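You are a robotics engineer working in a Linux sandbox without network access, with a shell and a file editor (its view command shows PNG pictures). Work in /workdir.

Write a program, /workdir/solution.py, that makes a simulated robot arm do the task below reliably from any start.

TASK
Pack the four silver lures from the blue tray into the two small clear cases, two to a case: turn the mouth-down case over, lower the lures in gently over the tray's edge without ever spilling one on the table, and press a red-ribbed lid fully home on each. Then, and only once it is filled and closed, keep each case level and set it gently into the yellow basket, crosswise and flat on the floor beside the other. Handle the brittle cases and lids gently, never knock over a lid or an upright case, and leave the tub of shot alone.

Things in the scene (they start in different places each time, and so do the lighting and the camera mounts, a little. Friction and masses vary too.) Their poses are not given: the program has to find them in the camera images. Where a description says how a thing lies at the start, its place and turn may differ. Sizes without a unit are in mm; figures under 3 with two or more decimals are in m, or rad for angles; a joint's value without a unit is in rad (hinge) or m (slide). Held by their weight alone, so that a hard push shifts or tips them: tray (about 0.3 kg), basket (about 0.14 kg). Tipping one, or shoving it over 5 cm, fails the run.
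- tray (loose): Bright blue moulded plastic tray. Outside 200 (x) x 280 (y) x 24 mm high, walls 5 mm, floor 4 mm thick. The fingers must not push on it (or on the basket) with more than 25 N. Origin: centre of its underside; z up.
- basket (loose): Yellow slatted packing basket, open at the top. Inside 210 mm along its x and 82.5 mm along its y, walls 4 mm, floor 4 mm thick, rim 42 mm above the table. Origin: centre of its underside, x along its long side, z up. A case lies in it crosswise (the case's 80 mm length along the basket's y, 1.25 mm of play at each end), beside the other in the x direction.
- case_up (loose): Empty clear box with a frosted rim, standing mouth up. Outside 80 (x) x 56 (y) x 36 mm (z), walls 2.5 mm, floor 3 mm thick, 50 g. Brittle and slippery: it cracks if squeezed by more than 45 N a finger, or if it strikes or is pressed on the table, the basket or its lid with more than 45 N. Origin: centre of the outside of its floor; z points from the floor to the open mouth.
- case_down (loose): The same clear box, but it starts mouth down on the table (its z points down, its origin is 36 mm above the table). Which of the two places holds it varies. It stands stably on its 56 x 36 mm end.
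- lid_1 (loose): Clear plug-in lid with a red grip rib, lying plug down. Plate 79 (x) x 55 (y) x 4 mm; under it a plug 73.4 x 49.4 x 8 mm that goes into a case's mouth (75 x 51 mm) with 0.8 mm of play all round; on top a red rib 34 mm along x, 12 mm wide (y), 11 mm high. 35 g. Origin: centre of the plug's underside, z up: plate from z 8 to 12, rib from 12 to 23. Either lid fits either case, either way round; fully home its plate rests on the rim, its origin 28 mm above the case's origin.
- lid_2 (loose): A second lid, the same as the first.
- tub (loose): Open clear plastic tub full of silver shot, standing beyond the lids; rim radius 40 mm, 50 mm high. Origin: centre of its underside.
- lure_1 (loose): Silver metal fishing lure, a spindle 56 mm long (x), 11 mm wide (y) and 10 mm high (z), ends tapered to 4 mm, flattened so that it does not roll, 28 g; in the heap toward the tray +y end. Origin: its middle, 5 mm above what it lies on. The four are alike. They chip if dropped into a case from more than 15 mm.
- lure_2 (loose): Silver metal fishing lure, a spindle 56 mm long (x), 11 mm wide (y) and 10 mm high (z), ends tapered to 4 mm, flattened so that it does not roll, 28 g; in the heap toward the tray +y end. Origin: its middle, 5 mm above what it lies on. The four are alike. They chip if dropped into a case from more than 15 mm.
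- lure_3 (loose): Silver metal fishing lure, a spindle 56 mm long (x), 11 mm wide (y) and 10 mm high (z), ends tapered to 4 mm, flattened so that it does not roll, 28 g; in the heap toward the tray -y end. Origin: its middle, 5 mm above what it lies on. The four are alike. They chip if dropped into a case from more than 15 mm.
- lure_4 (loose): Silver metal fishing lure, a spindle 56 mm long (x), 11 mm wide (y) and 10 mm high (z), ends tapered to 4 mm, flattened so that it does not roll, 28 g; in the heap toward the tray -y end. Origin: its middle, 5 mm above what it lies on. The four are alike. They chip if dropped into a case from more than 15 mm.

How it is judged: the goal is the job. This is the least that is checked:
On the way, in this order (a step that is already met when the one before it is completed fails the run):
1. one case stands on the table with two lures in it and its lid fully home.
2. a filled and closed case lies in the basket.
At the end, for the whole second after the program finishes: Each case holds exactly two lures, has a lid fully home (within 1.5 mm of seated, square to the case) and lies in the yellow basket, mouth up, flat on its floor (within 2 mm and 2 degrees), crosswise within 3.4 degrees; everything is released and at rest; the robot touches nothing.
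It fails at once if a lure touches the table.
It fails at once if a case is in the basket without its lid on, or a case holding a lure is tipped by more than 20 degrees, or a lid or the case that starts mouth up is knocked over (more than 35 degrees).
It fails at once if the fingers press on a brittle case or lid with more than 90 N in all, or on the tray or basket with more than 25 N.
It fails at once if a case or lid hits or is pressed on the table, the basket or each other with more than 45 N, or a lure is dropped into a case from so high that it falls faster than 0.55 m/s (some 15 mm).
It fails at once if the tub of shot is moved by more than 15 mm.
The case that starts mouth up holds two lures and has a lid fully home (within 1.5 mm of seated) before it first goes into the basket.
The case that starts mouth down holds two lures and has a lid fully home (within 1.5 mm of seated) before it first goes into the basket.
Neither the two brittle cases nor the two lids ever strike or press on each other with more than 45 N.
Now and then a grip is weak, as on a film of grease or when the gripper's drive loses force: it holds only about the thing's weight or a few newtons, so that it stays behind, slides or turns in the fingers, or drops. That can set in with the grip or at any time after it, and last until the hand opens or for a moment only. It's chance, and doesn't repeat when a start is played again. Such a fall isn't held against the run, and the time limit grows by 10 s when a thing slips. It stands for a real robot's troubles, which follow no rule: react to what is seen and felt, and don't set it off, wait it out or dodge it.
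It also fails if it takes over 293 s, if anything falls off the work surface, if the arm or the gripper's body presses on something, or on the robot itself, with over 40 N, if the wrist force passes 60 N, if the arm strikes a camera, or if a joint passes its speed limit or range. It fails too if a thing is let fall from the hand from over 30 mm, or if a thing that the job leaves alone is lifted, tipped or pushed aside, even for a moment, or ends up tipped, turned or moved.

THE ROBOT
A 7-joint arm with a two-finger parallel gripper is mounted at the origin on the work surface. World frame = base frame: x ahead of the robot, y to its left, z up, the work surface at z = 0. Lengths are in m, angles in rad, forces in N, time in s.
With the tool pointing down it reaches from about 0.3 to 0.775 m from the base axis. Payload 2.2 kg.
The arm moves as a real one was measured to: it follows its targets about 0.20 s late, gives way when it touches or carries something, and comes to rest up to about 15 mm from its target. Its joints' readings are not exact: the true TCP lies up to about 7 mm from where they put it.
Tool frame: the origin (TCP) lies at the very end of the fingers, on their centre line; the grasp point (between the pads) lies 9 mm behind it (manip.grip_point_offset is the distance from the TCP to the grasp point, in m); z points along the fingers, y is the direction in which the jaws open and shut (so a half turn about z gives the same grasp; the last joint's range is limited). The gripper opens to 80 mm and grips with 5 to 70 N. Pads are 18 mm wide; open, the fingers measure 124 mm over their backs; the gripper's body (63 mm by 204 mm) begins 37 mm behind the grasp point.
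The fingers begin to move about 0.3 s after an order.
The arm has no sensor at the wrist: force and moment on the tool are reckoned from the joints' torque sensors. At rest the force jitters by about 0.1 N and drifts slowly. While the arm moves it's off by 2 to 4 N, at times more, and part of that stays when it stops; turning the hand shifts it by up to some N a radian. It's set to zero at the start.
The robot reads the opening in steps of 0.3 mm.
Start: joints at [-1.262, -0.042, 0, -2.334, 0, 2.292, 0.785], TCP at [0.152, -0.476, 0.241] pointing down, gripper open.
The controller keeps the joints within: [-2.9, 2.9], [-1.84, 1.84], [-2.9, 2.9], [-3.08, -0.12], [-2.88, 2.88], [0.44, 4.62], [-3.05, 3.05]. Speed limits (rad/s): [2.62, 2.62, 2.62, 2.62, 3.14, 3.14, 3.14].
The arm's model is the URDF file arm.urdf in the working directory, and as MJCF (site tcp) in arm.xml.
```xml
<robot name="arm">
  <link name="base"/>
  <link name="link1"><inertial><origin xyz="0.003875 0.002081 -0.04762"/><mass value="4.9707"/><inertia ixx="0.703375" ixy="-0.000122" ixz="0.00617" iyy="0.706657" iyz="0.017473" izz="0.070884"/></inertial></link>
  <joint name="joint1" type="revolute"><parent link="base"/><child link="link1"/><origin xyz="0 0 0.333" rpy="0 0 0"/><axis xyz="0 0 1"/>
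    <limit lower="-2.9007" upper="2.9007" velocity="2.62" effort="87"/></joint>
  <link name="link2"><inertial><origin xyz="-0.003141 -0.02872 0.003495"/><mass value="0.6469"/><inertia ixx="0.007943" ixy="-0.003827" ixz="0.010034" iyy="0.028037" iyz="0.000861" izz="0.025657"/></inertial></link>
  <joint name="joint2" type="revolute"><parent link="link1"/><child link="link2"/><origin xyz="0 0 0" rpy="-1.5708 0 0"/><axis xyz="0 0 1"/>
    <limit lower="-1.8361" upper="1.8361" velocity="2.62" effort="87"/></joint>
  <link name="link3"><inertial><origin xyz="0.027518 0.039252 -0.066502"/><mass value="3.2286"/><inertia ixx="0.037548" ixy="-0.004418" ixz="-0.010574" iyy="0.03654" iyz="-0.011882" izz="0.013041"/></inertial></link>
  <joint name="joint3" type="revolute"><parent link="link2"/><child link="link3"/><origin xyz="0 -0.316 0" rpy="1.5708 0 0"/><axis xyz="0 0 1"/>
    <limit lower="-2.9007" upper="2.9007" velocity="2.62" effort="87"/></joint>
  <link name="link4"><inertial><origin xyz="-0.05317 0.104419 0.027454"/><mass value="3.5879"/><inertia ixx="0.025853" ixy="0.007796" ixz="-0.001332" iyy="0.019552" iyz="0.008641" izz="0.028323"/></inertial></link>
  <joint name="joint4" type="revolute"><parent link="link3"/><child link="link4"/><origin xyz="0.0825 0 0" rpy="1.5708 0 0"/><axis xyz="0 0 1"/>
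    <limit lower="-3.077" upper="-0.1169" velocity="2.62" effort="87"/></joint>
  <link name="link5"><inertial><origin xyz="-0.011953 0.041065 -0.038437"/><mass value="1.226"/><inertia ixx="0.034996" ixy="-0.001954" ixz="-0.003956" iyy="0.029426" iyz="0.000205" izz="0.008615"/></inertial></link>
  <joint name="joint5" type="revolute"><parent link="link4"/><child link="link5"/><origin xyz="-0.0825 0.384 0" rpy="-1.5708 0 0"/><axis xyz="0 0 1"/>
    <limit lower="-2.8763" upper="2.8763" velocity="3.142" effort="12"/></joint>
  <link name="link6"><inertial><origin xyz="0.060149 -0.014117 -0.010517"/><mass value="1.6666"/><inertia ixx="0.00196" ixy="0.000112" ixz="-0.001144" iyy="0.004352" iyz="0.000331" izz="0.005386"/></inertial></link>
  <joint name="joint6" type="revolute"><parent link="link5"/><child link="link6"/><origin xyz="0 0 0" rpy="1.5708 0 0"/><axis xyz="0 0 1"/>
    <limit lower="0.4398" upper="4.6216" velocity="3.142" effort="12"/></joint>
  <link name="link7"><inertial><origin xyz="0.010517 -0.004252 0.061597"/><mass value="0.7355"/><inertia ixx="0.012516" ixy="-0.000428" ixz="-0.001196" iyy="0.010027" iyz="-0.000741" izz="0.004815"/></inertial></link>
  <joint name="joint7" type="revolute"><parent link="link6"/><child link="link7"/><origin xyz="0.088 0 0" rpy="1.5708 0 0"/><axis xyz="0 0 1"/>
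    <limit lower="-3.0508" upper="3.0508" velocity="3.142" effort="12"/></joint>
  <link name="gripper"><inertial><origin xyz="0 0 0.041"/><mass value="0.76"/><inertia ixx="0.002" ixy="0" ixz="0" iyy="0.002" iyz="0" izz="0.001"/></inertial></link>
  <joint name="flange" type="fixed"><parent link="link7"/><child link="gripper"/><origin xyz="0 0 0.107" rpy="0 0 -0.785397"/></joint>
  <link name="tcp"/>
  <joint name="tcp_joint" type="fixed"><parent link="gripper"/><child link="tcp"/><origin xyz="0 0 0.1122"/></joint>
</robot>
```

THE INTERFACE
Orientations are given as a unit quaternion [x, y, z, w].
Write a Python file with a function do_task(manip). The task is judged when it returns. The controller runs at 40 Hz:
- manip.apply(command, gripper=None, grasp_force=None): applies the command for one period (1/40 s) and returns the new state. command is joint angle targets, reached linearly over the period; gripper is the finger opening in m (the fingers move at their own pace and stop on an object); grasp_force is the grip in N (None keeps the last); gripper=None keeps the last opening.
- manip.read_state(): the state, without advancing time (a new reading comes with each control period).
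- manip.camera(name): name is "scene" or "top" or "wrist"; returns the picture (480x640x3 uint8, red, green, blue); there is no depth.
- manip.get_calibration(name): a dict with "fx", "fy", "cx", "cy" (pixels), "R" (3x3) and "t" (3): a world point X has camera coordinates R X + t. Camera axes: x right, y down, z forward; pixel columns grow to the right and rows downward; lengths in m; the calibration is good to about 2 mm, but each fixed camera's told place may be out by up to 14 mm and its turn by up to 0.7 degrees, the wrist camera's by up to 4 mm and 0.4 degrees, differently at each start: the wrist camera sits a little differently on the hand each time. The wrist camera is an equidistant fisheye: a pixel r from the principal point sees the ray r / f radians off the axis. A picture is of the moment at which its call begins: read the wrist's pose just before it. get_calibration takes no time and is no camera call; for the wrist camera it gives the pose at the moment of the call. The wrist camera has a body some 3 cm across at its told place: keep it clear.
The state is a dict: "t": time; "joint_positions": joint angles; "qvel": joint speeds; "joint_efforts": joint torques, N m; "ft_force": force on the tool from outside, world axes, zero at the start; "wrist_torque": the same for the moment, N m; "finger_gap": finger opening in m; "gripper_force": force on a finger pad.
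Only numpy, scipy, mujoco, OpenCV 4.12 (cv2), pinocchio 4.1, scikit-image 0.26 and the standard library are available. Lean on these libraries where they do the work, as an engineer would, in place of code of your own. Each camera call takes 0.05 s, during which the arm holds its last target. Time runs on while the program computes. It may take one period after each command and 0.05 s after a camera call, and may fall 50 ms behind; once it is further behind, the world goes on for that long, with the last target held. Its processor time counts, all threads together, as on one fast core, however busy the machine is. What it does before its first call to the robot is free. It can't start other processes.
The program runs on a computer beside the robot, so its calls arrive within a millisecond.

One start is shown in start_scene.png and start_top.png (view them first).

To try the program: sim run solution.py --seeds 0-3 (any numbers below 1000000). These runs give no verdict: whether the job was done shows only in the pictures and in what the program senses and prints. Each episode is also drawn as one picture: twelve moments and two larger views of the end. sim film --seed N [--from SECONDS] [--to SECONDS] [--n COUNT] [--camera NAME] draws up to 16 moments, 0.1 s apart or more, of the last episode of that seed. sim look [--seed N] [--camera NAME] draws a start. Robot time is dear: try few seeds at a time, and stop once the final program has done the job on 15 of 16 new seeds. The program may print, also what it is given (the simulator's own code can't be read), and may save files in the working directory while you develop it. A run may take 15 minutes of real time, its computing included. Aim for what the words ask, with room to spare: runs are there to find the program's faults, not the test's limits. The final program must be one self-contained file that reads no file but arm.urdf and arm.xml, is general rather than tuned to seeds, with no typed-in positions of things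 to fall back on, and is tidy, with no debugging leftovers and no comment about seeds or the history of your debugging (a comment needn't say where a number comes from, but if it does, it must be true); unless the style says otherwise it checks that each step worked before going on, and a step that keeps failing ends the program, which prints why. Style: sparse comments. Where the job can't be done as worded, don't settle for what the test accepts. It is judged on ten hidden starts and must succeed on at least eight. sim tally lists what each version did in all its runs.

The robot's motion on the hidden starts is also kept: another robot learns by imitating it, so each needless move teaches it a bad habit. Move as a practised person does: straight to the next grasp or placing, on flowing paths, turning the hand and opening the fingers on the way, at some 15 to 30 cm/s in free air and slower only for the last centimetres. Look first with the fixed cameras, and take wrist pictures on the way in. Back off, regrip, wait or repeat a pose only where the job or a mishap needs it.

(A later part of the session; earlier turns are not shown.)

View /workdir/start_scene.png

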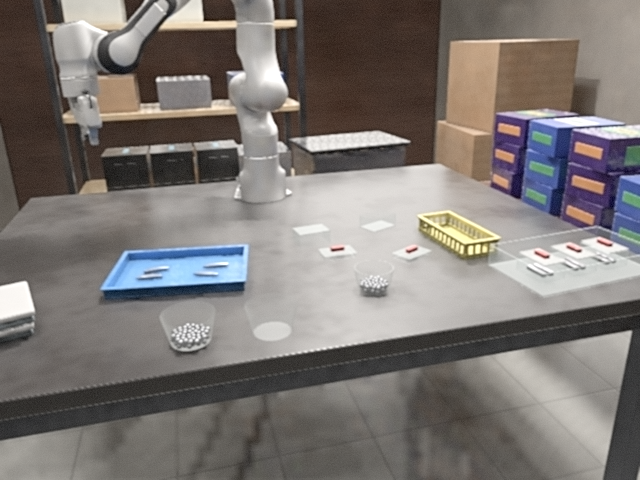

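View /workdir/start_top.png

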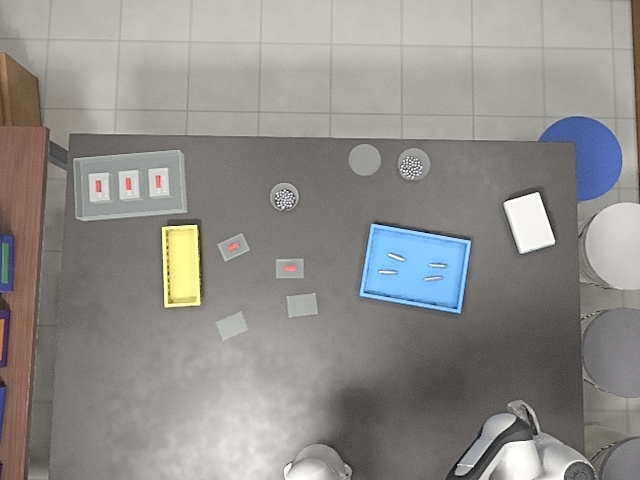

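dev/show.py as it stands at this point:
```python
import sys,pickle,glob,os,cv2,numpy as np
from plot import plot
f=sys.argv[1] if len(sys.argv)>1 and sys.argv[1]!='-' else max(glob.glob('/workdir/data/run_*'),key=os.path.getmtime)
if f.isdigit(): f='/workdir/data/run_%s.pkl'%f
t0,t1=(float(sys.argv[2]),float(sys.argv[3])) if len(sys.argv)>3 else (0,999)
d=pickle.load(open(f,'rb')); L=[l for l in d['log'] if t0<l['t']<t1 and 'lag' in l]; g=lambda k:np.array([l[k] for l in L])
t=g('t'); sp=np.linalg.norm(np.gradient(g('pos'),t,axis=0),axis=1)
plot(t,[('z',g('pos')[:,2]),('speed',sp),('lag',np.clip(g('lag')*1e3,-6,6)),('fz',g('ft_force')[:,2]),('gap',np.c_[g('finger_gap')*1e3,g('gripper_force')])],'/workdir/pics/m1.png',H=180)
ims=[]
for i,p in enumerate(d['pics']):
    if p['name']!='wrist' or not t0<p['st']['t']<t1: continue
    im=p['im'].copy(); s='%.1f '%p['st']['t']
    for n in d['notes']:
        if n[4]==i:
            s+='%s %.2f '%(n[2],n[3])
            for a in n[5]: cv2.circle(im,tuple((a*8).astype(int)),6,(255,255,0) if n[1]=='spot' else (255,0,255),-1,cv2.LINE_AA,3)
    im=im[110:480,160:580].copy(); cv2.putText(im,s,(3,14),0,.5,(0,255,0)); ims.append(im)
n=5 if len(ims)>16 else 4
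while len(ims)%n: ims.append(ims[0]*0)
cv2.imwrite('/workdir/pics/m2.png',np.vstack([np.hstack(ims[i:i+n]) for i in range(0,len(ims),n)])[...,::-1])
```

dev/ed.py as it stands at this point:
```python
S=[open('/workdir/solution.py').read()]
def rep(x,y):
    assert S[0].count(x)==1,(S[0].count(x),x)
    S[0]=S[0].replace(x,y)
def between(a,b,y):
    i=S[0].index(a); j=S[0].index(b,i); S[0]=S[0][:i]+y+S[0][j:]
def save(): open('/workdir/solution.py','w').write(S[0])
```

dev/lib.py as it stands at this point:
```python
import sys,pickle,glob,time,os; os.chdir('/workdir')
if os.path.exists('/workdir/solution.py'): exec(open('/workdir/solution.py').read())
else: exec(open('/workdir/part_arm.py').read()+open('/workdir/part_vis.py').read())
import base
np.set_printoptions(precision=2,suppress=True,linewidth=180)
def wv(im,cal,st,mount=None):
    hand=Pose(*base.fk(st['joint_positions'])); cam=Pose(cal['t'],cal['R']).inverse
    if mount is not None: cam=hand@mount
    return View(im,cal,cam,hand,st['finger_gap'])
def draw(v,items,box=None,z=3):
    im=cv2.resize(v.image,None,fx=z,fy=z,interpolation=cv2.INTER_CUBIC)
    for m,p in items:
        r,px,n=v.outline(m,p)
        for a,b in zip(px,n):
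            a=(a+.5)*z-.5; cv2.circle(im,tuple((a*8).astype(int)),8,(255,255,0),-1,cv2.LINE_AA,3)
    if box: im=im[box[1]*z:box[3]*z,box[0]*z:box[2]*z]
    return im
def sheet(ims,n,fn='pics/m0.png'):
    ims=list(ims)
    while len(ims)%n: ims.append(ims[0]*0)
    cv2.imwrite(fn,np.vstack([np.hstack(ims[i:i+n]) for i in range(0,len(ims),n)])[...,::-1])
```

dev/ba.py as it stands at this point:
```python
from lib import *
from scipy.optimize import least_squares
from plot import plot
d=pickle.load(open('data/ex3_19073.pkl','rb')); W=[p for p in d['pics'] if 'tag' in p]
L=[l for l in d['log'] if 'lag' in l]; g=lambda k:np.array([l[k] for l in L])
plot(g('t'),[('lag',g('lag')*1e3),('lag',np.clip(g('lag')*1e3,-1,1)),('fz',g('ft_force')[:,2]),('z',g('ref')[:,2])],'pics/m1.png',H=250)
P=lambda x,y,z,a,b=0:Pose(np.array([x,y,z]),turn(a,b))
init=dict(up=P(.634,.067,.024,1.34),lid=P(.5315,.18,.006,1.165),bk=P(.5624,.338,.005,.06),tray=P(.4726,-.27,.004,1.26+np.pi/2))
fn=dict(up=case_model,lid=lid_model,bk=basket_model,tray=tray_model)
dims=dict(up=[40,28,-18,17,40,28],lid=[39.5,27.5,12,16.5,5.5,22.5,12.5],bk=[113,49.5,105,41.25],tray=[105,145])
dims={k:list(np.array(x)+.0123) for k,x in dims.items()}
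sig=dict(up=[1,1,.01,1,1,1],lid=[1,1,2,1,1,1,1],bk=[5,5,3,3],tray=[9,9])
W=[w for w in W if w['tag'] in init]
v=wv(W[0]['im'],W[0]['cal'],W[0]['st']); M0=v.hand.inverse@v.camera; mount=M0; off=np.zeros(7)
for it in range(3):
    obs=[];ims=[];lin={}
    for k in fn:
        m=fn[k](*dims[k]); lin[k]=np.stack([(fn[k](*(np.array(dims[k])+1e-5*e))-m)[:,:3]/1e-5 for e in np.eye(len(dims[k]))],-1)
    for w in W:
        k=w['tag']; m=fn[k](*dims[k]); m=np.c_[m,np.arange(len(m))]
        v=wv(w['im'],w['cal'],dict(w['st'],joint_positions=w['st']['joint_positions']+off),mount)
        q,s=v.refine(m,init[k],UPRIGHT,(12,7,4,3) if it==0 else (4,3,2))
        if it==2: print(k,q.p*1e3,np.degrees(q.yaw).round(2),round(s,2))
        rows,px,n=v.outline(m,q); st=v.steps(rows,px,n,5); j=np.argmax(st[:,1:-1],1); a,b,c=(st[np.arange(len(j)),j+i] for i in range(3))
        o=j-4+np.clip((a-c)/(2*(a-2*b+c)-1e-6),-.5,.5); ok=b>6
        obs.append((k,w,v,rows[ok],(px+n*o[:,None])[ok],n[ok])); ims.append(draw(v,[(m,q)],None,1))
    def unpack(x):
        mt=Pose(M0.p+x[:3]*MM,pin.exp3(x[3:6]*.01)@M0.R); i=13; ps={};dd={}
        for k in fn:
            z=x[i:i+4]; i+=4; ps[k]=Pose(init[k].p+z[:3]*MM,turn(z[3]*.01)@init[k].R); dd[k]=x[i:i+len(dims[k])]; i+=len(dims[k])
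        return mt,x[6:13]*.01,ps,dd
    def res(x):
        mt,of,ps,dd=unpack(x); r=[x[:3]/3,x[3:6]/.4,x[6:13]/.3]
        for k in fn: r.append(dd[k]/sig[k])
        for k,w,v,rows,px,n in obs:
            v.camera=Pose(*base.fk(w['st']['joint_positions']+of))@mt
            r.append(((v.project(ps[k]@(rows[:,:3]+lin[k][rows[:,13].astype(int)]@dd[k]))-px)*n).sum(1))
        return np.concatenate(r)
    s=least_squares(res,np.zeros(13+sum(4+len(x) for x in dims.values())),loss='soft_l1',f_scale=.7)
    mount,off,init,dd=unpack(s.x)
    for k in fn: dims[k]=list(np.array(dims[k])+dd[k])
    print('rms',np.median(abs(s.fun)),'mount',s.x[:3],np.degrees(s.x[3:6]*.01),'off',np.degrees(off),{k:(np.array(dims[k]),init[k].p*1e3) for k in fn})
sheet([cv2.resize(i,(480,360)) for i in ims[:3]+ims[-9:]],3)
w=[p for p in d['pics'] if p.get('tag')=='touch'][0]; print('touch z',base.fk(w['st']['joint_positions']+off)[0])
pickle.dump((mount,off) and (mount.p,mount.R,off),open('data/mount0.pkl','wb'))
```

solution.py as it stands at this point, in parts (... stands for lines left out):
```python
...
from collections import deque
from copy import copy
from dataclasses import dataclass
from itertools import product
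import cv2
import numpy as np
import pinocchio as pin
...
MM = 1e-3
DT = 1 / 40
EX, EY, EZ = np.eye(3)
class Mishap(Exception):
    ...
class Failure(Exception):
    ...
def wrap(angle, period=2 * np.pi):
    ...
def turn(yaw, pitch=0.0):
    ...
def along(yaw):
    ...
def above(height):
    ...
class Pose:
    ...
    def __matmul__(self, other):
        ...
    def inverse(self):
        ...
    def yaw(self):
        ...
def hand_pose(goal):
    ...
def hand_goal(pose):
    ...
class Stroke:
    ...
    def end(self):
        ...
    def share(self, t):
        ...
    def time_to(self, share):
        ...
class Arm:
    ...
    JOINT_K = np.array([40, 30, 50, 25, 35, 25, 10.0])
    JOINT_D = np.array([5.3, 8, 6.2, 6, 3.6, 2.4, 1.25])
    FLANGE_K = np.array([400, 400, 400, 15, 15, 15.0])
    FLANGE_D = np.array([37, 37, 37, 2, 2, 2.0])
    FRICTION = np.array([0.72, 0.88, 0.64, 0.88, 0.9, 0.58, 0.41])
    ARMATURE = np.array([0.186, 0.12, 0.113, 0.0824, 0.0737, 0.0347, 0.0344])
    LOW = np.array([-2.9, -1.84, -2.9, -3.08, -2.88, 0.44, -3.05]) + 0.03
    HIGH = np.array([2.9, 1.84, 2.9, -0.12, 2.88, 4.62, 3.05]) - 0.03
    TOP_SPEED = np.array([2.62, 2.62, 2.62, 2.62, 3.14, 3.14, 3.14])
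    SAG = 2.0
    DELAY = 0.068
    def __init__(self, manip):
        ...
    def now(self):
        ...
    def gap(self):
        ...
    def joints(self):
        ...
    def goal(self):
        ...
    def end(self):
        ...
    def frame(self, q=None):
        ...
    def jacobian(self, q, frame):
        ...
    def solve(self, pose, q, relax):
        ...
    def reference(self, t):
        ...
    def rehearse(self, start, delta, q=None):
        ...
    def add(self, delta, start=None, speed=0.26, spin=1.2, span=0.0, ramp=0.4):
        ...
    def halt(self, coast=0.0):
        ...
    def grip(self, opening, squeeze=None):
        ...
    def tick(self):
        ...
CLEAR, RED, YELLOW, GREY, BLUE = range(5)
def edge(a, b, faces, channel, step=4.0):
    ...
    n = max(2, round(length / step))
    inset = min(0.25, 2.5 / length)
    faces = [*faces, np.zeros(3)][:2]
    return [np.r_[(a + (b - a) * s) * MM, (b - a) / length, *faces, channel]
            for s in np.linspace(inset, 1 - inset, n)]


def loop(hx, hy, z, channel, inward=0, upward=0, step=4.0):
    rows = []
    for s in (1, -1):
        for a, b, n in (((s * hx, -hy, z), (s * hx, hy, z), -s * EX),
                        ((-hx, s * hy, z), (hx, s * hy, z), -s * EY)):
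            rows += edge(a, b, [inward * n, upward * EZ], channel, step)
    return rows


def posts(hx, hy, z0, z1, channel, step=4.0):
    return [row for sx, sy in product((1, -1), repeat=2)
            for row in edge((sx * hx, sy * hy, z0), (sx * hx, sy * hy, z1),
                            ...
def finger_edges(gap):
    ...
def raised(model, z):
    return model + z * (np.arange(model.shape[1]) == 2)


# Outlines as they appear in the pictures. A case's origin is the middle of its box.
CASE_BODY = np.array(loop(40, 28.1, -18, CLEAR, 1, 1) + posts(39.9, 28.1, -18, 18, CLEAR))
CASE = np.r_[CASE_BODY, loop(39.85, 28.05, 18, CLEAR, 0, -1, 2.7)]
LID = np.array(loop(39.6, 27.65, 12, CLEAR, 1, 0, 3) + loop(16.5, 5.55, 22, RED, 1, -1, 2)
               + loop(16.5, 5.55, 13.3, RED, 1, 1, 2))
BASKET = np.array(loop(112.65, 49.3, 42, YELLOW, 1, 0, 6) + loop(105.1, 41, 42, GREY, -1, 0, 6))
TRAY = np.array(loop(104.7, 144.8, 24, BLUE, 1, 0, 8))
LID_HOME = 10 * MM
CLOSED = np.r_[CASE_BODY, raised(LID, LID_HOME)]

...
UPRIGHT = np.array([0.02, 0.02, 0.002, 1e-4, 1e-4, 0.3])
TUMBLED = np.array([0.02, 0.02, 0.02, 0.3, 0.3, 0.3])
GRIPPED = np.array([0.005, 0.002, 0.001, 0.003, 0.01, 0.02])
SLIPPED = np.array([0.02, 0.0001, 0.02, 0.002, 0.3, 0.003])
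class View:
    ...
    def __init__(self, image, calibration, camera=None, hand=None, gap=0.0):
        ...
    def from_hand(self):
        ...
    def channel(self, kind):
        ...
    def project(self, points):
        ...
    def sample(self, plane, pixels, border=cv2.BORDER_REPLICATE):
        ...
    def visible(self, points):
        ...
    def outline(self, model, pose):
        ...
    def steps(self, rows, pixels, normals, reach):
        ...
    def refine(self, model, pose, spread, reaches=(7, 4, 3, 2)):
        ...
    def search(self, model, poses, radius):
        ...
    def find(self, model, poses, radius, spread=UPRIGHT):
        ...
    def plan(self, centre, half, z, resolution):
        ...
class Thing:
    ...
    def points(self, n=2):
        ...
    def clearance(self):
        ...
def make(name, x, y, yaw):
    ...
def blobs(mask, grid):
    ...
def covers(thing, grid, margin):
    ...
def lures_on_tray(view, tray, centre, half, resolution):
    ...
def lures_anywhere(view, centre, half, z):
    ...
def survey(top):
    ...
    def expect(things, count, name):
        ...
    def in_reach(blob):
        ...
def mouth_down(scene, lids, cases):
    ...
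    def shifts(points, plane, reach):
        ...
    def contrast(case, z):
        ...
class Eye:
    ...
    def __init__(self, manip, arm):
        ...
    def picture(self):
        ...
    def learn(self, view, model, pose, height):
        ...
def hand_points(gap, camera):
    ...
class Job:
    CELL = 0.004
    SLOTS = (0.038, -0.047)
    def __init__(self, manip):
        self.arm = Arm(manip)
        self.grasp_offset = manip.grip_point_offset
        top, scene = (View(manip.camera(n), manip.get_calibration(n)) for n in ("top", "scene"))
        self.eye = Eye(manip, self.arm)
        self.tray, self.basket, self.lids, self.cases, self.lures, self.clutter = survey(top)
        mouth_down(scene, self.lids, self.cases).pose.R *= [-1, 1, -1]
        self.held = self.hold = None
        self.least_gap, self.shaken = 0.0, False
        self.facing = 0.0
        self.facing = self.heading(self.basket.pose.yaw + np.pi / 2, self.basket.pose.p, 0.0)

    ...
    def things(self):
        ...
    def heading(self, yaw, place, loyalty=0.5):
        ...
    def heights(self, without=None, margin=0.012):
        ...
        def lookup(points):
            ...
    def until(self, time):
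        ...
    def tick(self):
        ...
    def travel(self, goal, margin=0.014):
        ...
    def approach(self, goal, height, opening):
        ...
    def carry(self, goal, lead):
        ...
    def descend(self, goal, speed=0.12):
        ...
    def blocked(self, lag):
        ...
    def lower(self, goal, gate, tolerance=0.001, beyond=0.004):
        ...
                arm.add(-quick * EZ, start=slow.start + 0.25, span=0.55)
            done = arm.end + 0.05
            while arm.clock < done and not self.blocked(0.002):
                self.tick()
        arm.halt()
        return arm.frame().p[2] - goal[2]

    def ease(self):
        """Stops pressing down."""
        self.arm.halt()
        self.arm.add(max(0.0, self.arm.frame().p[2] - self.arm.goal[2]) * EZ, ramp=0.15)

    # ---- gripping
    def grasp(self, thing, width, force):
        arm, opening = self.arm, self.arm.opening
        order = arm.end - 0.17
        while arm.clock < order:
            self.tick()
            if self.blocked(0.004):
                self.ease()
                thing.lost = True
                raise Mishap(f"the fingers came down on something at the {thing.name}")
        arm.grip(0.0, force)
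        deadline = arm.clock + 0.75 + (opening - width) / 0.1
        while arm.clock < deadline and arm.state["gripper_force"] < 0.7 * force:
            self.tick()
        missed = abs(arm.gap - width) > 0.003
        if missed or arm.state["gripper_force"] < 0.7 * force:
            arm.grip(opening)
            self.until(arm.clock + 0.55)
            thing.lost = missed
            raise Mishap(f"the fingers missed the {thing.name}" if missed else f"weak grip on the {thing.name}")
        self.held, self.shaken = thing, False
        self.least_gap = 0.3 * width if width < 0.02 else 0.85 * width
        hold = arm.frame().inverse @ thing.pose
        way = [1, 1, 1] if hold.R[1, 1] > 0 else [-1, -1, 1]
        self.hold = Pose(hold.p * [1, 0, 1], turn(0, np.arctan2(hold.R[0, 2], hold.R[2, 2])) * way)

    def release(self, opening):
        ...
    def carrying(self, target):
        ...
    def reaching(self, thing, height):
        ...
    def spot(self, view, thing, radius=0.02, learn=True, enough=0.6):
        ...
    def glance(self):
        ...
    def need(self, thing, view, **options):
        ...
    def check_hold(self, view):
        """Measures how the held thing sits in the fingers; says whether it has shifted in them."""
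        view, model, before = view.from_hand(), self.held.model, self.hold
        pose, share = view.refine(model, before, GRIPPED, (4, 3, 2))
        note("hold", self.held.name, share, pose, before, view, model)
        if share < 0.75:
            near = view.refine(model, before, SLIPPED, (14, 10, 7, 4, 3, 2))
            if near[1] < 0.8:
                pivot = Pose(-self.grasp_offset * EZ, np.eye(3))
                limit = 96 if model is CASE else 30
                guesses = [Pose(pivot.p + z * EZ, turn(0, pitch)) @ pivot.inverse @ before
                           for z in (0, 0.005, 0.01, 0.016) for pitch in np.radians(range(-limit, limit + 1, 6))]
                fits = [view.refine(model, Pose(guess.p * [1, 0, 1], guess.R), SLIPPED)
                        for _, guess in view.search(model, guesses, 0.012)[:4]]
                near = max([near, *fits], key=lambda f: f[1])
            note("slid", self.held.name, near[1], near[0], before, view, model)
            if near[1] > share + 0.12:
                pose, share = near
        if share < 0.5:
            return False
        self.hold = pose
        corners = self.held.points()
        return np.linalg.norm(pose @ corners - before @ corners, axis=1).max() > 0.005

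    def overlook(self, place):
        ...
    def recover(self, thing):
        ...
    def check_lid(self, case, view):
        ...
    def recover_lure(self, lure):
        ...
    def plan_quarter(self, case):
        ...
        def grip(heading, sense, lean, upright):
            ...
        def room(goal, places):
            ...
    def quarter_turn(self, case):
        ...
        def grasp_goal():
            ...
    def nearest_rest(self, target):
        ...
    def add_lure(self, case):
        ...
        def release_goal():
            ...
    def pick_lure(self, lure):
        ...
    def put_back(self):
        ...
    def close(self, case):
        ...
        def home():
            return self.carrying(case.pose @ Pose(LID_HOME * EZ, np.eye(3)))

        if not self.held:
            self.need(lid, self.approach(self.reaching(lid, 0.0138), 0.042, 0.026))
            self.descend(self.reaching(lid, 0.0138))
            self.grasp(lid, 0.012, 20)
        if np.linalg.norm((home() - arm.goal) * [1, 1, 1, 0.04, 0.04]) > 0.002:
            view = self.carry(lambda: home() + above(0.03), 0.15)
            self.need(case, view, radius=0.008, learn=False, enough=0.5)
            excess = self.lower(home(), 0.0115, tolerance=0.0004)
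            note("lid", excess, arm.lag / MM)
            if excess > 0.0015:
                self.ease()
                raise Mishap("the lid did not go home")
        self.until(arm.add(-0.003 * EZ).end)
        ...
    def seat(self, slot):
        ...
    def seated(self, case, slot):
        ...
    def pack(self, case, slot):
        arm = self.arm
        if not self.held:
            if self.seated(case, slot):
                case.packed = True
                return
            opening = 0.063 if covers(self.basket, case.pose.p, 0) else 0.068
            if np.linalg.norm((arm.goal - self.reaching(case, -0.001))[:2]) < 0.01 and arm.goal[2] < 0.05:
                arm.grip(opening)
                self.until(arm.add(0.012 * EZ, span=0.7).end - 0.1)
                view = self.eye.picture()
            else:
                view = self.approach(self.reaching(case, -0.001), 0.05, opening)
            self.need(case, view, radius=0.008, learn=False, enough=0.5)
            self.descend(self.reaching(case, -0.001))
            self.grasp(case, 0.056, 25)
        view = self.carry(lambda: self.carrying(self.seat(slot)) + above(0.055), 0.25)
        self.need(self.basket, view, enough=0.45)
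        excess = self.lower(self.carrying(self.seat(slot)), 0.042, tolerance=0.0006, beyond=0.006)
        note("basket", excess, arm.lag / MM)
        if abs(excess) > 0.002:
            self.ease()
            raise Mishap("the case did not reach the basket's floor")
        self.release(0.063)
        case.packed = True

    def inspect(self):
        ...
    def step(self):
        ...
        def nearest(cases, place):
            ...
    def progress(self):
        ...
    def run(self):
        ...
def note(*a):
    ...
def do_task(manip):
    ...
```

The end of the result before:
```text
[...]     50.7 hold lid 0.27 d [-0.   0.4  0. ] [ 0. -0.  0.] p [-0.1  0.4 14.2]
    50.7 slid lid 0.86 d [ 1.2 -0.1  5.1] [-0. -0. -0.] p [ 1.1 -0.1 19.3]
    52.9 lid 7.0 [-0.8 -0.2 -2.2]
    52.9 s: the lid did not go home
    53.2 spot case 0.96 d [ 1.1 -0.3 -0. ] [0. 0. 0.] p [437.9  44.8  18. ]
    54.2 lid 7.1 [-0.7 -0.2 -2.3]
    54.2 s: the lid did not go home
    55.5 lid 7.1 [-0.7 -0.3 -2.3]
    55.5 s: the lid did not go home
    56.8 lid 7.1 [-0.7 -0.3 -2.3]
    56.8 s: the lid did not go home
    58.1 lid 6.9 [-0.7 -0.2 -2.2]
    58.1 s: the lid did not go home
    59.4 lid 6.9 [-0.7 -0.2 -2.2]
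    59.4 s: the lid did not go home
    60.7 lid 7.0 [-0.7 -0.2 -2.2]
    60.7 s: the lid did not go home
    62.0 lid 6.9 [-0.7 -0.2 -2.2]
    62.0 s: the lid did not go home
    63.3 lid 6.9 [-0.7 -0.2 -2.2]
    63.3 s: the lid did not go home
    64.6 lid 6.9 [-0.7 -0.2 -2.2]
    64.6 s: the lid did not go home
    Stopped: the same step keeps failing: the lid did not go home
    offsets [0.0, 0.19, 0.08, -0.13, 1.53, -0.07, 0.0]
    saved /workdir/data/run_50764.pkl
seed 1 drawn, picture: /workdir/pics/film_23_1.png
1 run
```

```bash
cd /workdir; cat > dev/zoom.py <<'E'
import sys,pickle,cv2,numpy as np
d=pickle.load(open('/workdir/data/run_%s.pkl'%sys.argv[1],'rb')); ims=[]
for t in map(float,sys.argv[2:]):
    i=int(np.argmin([abs(p['st']['t']-t) for p in d['pics']])); im=d['pics'][i]['im']; z=2.5
    im=cv2.resize(np.clip((im.astype('f4')-30)*1.35,0,255).astype('u1'),None,fx=z,fy=z,interpolation=cv2.INTER_CUBIC)
    last={}
    for n in d['notes']:
        if n[4]==i: last[n[1]=='spot']=n
    for k,n in last.items():
        for a in n[5]: cv2.circle(im,tuple((((a+.5)*z-.5)*8).astype(int)),8,(255,255,0) if k else (255,0,255),-1,cv2.LINE_AA,3)
    ims.append(im[400:1150,600:1330])
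n=min(len(ims),2 if len(ims)==4 else 3)
while len(ims)%n: ims.append(ims[0]*0)
cv2.imwrite('/workdir/pics/m0.png',np.vstack([np.hstack(ims[i:i+n]) for i in range(0,len(ims),n)])[...,::-1])
E
python3 dev/zoom.py 50764 45.3 51.5 54.5; python3 dev/show.py 50764 42 57
```

View /workdir/pics/m0.png

View /workdir/pics/m1.png

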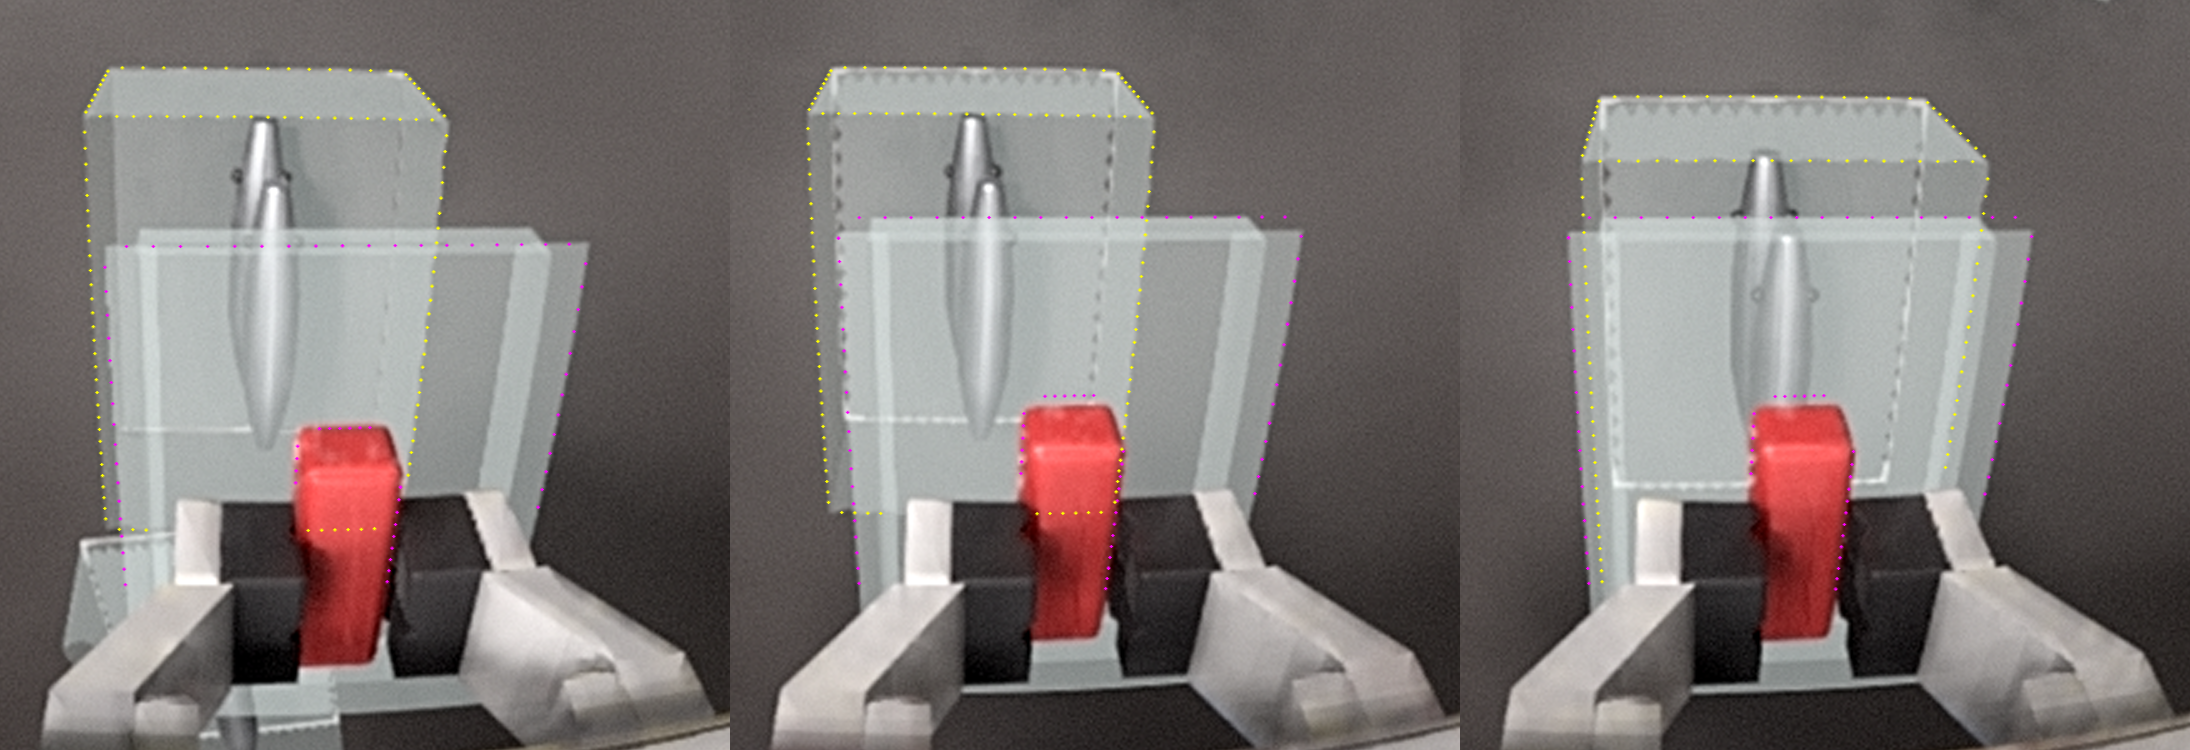

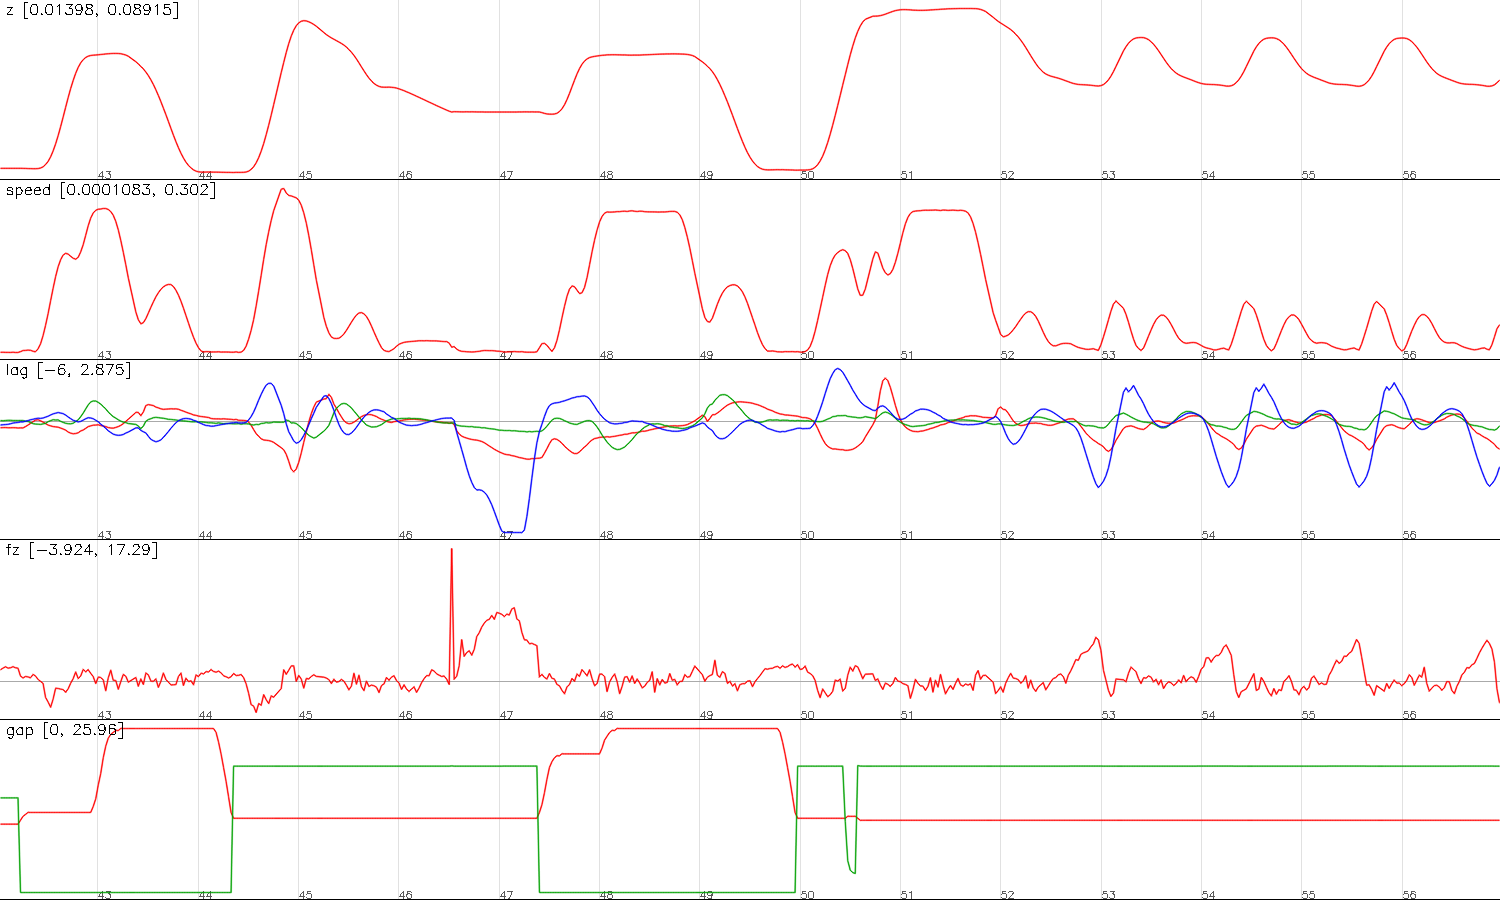

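```bash
cd /workdir; python3 - <<'E'
s=open('dev/ba.py').read()
s=s.replace("fn=dict(",'''def case_model(hx,hy,floor,rim,rx,ry): return np.array(loop(hx, hy, floor, CLEAR, 1, 1) + loop(rx, ry, rim, CLEAR, 0, -1, 2.7)+ posts((hx + rx) / 2, (hy + ry) / 2, floor, rim, CLEAR))
def lid_model(hx,hy,plate,rx,ry,top,foot,px,py,z0,z1): return np.array(loop(hx, hy, plate, CLEAR, 1, 0, 3.0) + loop(rx, ry, top, RED, 1, -1, 2.0)+ loop(rx, ry, foot, RED, 1, 1, 2.0)+loop(px,py,z0,CLEAR,0,1)+loop(px,py,z1,CLEAR,0,-1))
def basket_model(hx,hy,ix,iy): return np.array(loop(hx, hy, 42, YELLOW, 1, 0, 6.0) + loop(ix, iy, 42, GREY, -1, 0, 6.0))
def tray_model(hx,hy): return np.array(loop(hx, hy, 24, BLUE, 1, 0, 8.0))
fn=dict(''').replace("lid=[39.5,27.5,12,16.5,5.5,22.5,12.5]","lid=[39.6,27.6,12,16.5,5.5,22,13.3,36.7,24.7,0,8]").replace("lid=[1,1,2,1,1,1,1]","lid=[1,1,.01,1,1,1,1,1,1,2,2]").replace("(12,7,4,3) if it==0","(12,7,4,3) if it==0 and k!='lid'").replace("lid=P(.5315,.18,.006,1.165)","lid=P(.5266,.1825,.0006,1.145)").replace("up=P(.634,.067,.024,1.34)","up=P(.6294,.071,.018,1.322)").replace("bk=P(.5624,.338,.005,.06),tray=P(.4726,-.27,.004,1.26+np.pi/2)","bk=P(.5542,.3398,0,.05),tray=P(.469,-.2668,0,2.8136)").replace("mount=M0; off=np.zeros(7)","mp,mR,off=pickle.load(open('data/mount0.pkl','rb')); mount=Pose(mp,mR)").replace("draw(v,[(m,q)],None,1)","draw(v,[(m,q)],(270,170,510,410),3)").replace("sheet([cv2.resize(i,(480,360)) for i in ims[:3]+ims[-9:]],3)","sheet(ims[-8:-5],3)").replace("pickle.dump((mount","#")
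open('dev/ba.py','w').write(s)
E
python3 dev/ba.py | tail -12
```

View /workdir/pics/m0.png

```text
up [628.83  71.27  18.06] 75.82 1.0
lid [526.16 182.36   0.49] 65.72 0.8
lid [526.25 182.7    1.01] 65.68 0.88
lid [526.16 182.59   0.94] 65.72 0.87
lid [526.14 182.41   0.91] 65.76 0.78
bk [553.84 339.99   0.84] 2.89 0.99
bk [553.8  339.75   0.72] 2.95 0.83
bk [553.85 339.71   0.6 ] 2.91 0.77
bk [554.11 339.4   -0.33] 2.97 0.93
up [628.93  71.28  18.15] 75.76 0.98
rms 0.2717687885297839 mount [ 2.26 -2.18  1.67] [-0.32  0.1   0.01] off [-0.    0.08  0.01 -0.14  1.36 -0.51 -0.  ] {'up': (array([ 40.  ,  28.13, -17.99,  18.25,  39.86,  28.07]), array([628.97,  71.32,  18.15])), 'lid': (array([39.73, 27.75, 12.01, 16.48,  5.56, 22.08, 13.33, 36.65, 24.45, -0.83,  8.37]), array([526.11, 182.59,   0.9 ])), 'bk': (array([112.65,  49.42, 105.16,  40.97]), array([553.82, 339.9 ,   0.68])), 'tray': (array([104.49, 144.61]), array([ 468.83, -266.35,    0.96]))}
touch z [0.55 0.06 0.  ]
```

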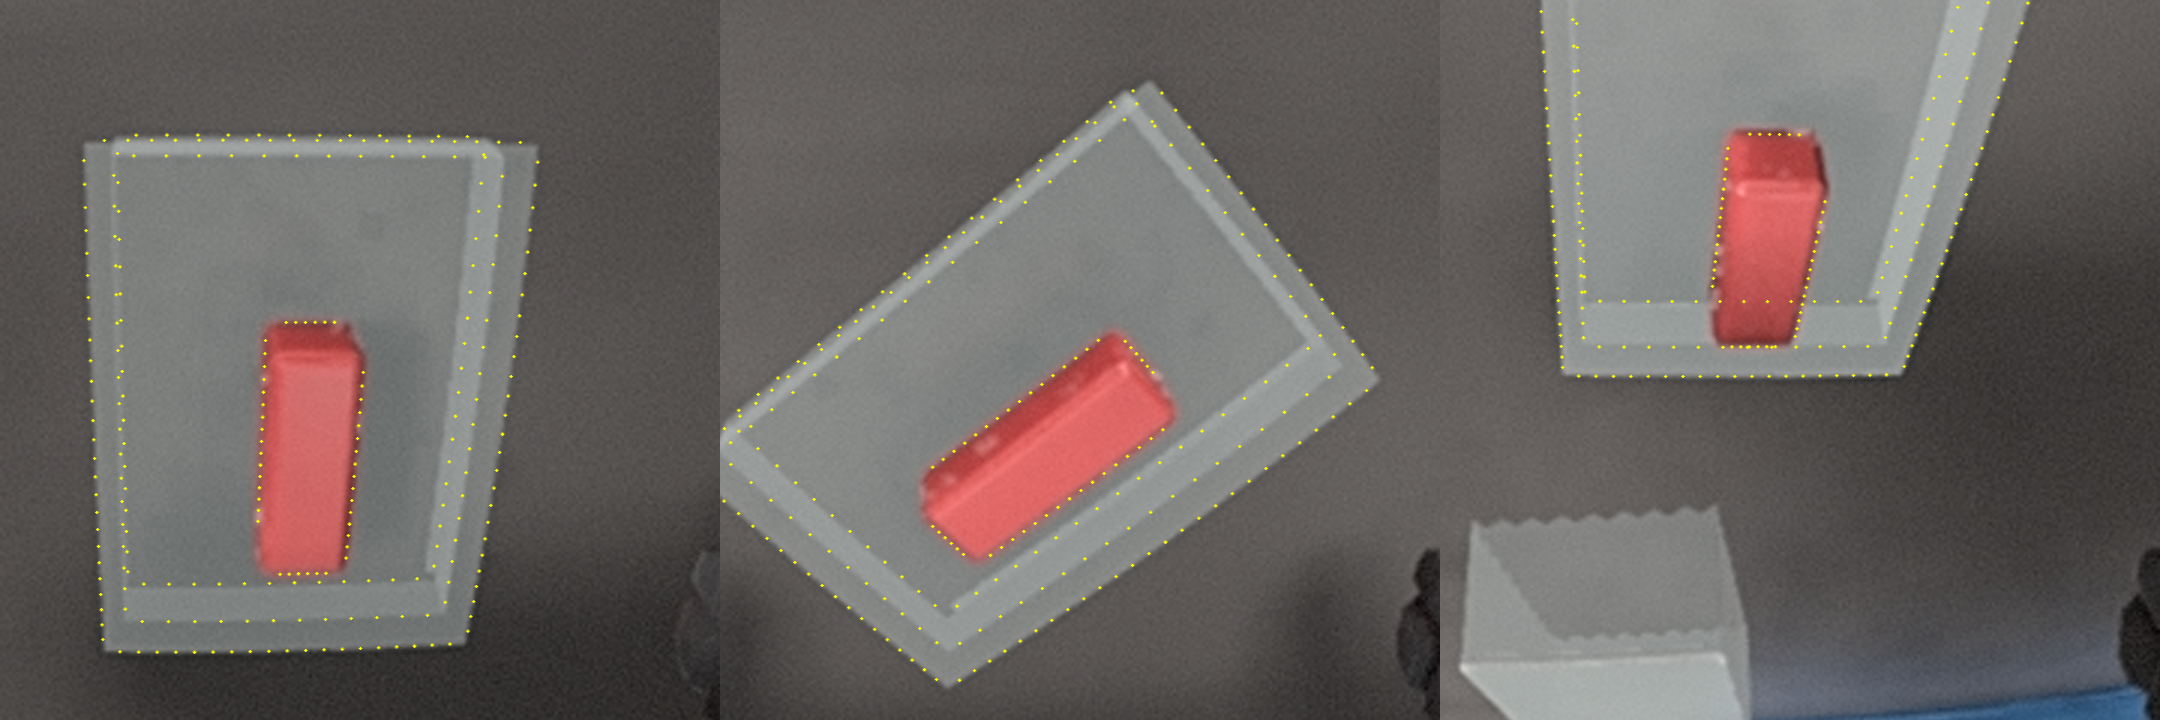

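```bash
cd /workdir/dev; python3 - <<'E'
from ed import *
rep('''def loop(hx, hy, z, channel, inward=0, upward=0, step=4.0):
    rows = []
    for s in (1, -1):
        for a, b, n in (((s * hx, -hy, z), (s * hx, hy, z), -s * EX),
                        ((-hx, s * hy, z), (hx, s * hy, z), -s * EY)):
            rows += edge(a, b, [inward * n, upward * EZ], channel, step)
''','''def loop(hx, hy, z, channel, inward=0, upward=0, step=4.0, end_step=None):
    rows = []
    for s in (1, -1):
        rows += edge((s * hx, -hy, z), (s * hx, hy, z), [-s * inward * EX, upward * EZ], channel, end_step or step)
        rows += edge((-hx, s * hy, z), (hx, s * hy, z), [-s * inward * EY, upward * EZ], channel, step)
''')
rep("RED, 1, -1, 2)","RED, 1, -1, 2, 0.6)");rep("RED, 1, 1, 2))","RED, 1, 1, 2, 0.6))")
between("        if share < 0.75:\n            near","        if share < 0.5:\n            return False",'''        if share < 0.85:
            fits = [view.refine(model, before, SLIPPED, (14, 10, 7, 4, 3, 2))]
            if max(share, fits[0][1]) < 0.7:
                pivot = Pose(-self.grasp_offset * EZ, np.eye(3))
                limit = 96 if model is CASE else 30
                guesses = [Pose(pivot.p + z * EZ, turn(0, pitch)) @ pivot.inverse @ before
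                           for z in (0, 0.005, 0.01, 0.016) for pitch in np.radians(range(-limit, limit + 1, 6))]
                fits += [view.refine(model, Pose(guess.p * [1, 0, 1], guess.R), SLIPPED)
                         for _, guess in view.search(model, guesses, 0.012)[:4]]
            rough = max(fits, key=lambda f: f[1])[0]
            fits += [view.refine(model, Pose(rough.p + dx * EX, rough.R), SLIPPED, (3, 2, 2))
                     for dx in (-0.0015, 0.0015)]
            best = max(fits, key=lambda f: f[1])
            note("slid", self.held.name, best[1], best[0], before, view, model)
            if best[1] > share + 0.08:
                pose, share = best
''')
rep('''            excess = self.lower(home(), 0.0115, tolerance=0.0004)
''','''            excess = self.lower(self.feeling(home(), 0.001), 0.0115, tolerance=0.0004)
''')
rep('''            if excess > 0.0015:
                self.ease()
''','''            if excess > 0.0015:
                self.ease()
                self.jams += 1
''')
rep('''self.lower(self.carrying(self.seat(slot)), 0.042, tolerance=0.0006, beyond=0.006)''','''self.lower(self.feeling(self.carrying(self.seat(slot)), 0.0015), 0.042, 0.0006, beyond=0.006)''')
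rep('''        if abs(excess) > 0.002:
            self.ease()
''','''        if abs(excess) > 0.002:
            self.ease()
            self.jams += 1
''')
rep('''    def ease(self):''','''    def feeling(self, goal, step):
        """`goal`, moved a little aside once aiming straight at it has jammed twice."""
        x, y = [(0, 0), (0, 0), (-1, 0), (1, 0), (0, 1), (0, -1), (-2, 0), (2, 0)][self.jams % 8]
        return goal + np.r_[turn(goal[3]) @ [x * step, y * step, 0], 0, 0]

    def ease(self):''')
rep("self.held, self.shaken = thing, False","self.held, self.shaken, self.jams = thing, False, 0")
rep("self.least_gap, self.shaken = 0.0, False","self.least_gap, self.shaken, self.jams = 0.0, False, 0")
save()
E
cd ..; cat > dev/t8.py <<'E'
from lib import *
d=pickle.load(open('data/run_50764.pkl','rb'))
def mount_of(d):
    w=d['pics'][2]; hand=Pose(*base.fk(w['st']['joint_positions'])); told=hand.inverse@Pose(w['cal']['t'],w['cal']['R']).inverse
    v=View(w['im'],w['cal'],told); f,s=v.find(finger_edges(w['st']['finger_gap']),[Pose(np.zeros(3),np.eye(3))],.008,np.array([0.005, 0.005, 0.005, 0.002, 0.002, 0.005])); return f.inverse@told
mt=mount_of(d)
def note(k,n,s,p,*a): print('  ',k,round(s,2),p.p*1e3,np.degrees(pin.log3(p.R@a[0].R.T)))
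j=Job.__new__(Job); j.grasp_offset=.0088; j.held=make('lid',0,0,0)
for w in d['pics']:
    if 44.5<w['st']['t']<46 or 50<w['st']['t']<55:
        j.hold=Pose(np.array([0,0,.0142]),np.diag([1.,-1,-1])); t=time.time(); r=j.check_hold(wv(w['im'],w['cal'],w['st'],mt)); print(w['st']['t'],r,j.hold.p*1e3,round(time.time()-t,3))
E
python3 dev/t8.py
```

```text
44.75 False [ 0.03 -0.1  13.98] 0.013
45.175 False [-0.11 -0.06 14.06] 0.012
50.65 True [-0.34 -0.04 19.54] 0.024
51.85 True [-0.47 -0.02 19.43] 0.025
53.15 True [-0.39 -0.04 19.32] 0.025
54.45 True [-0.37 -0.04 19.35] 0.024
```

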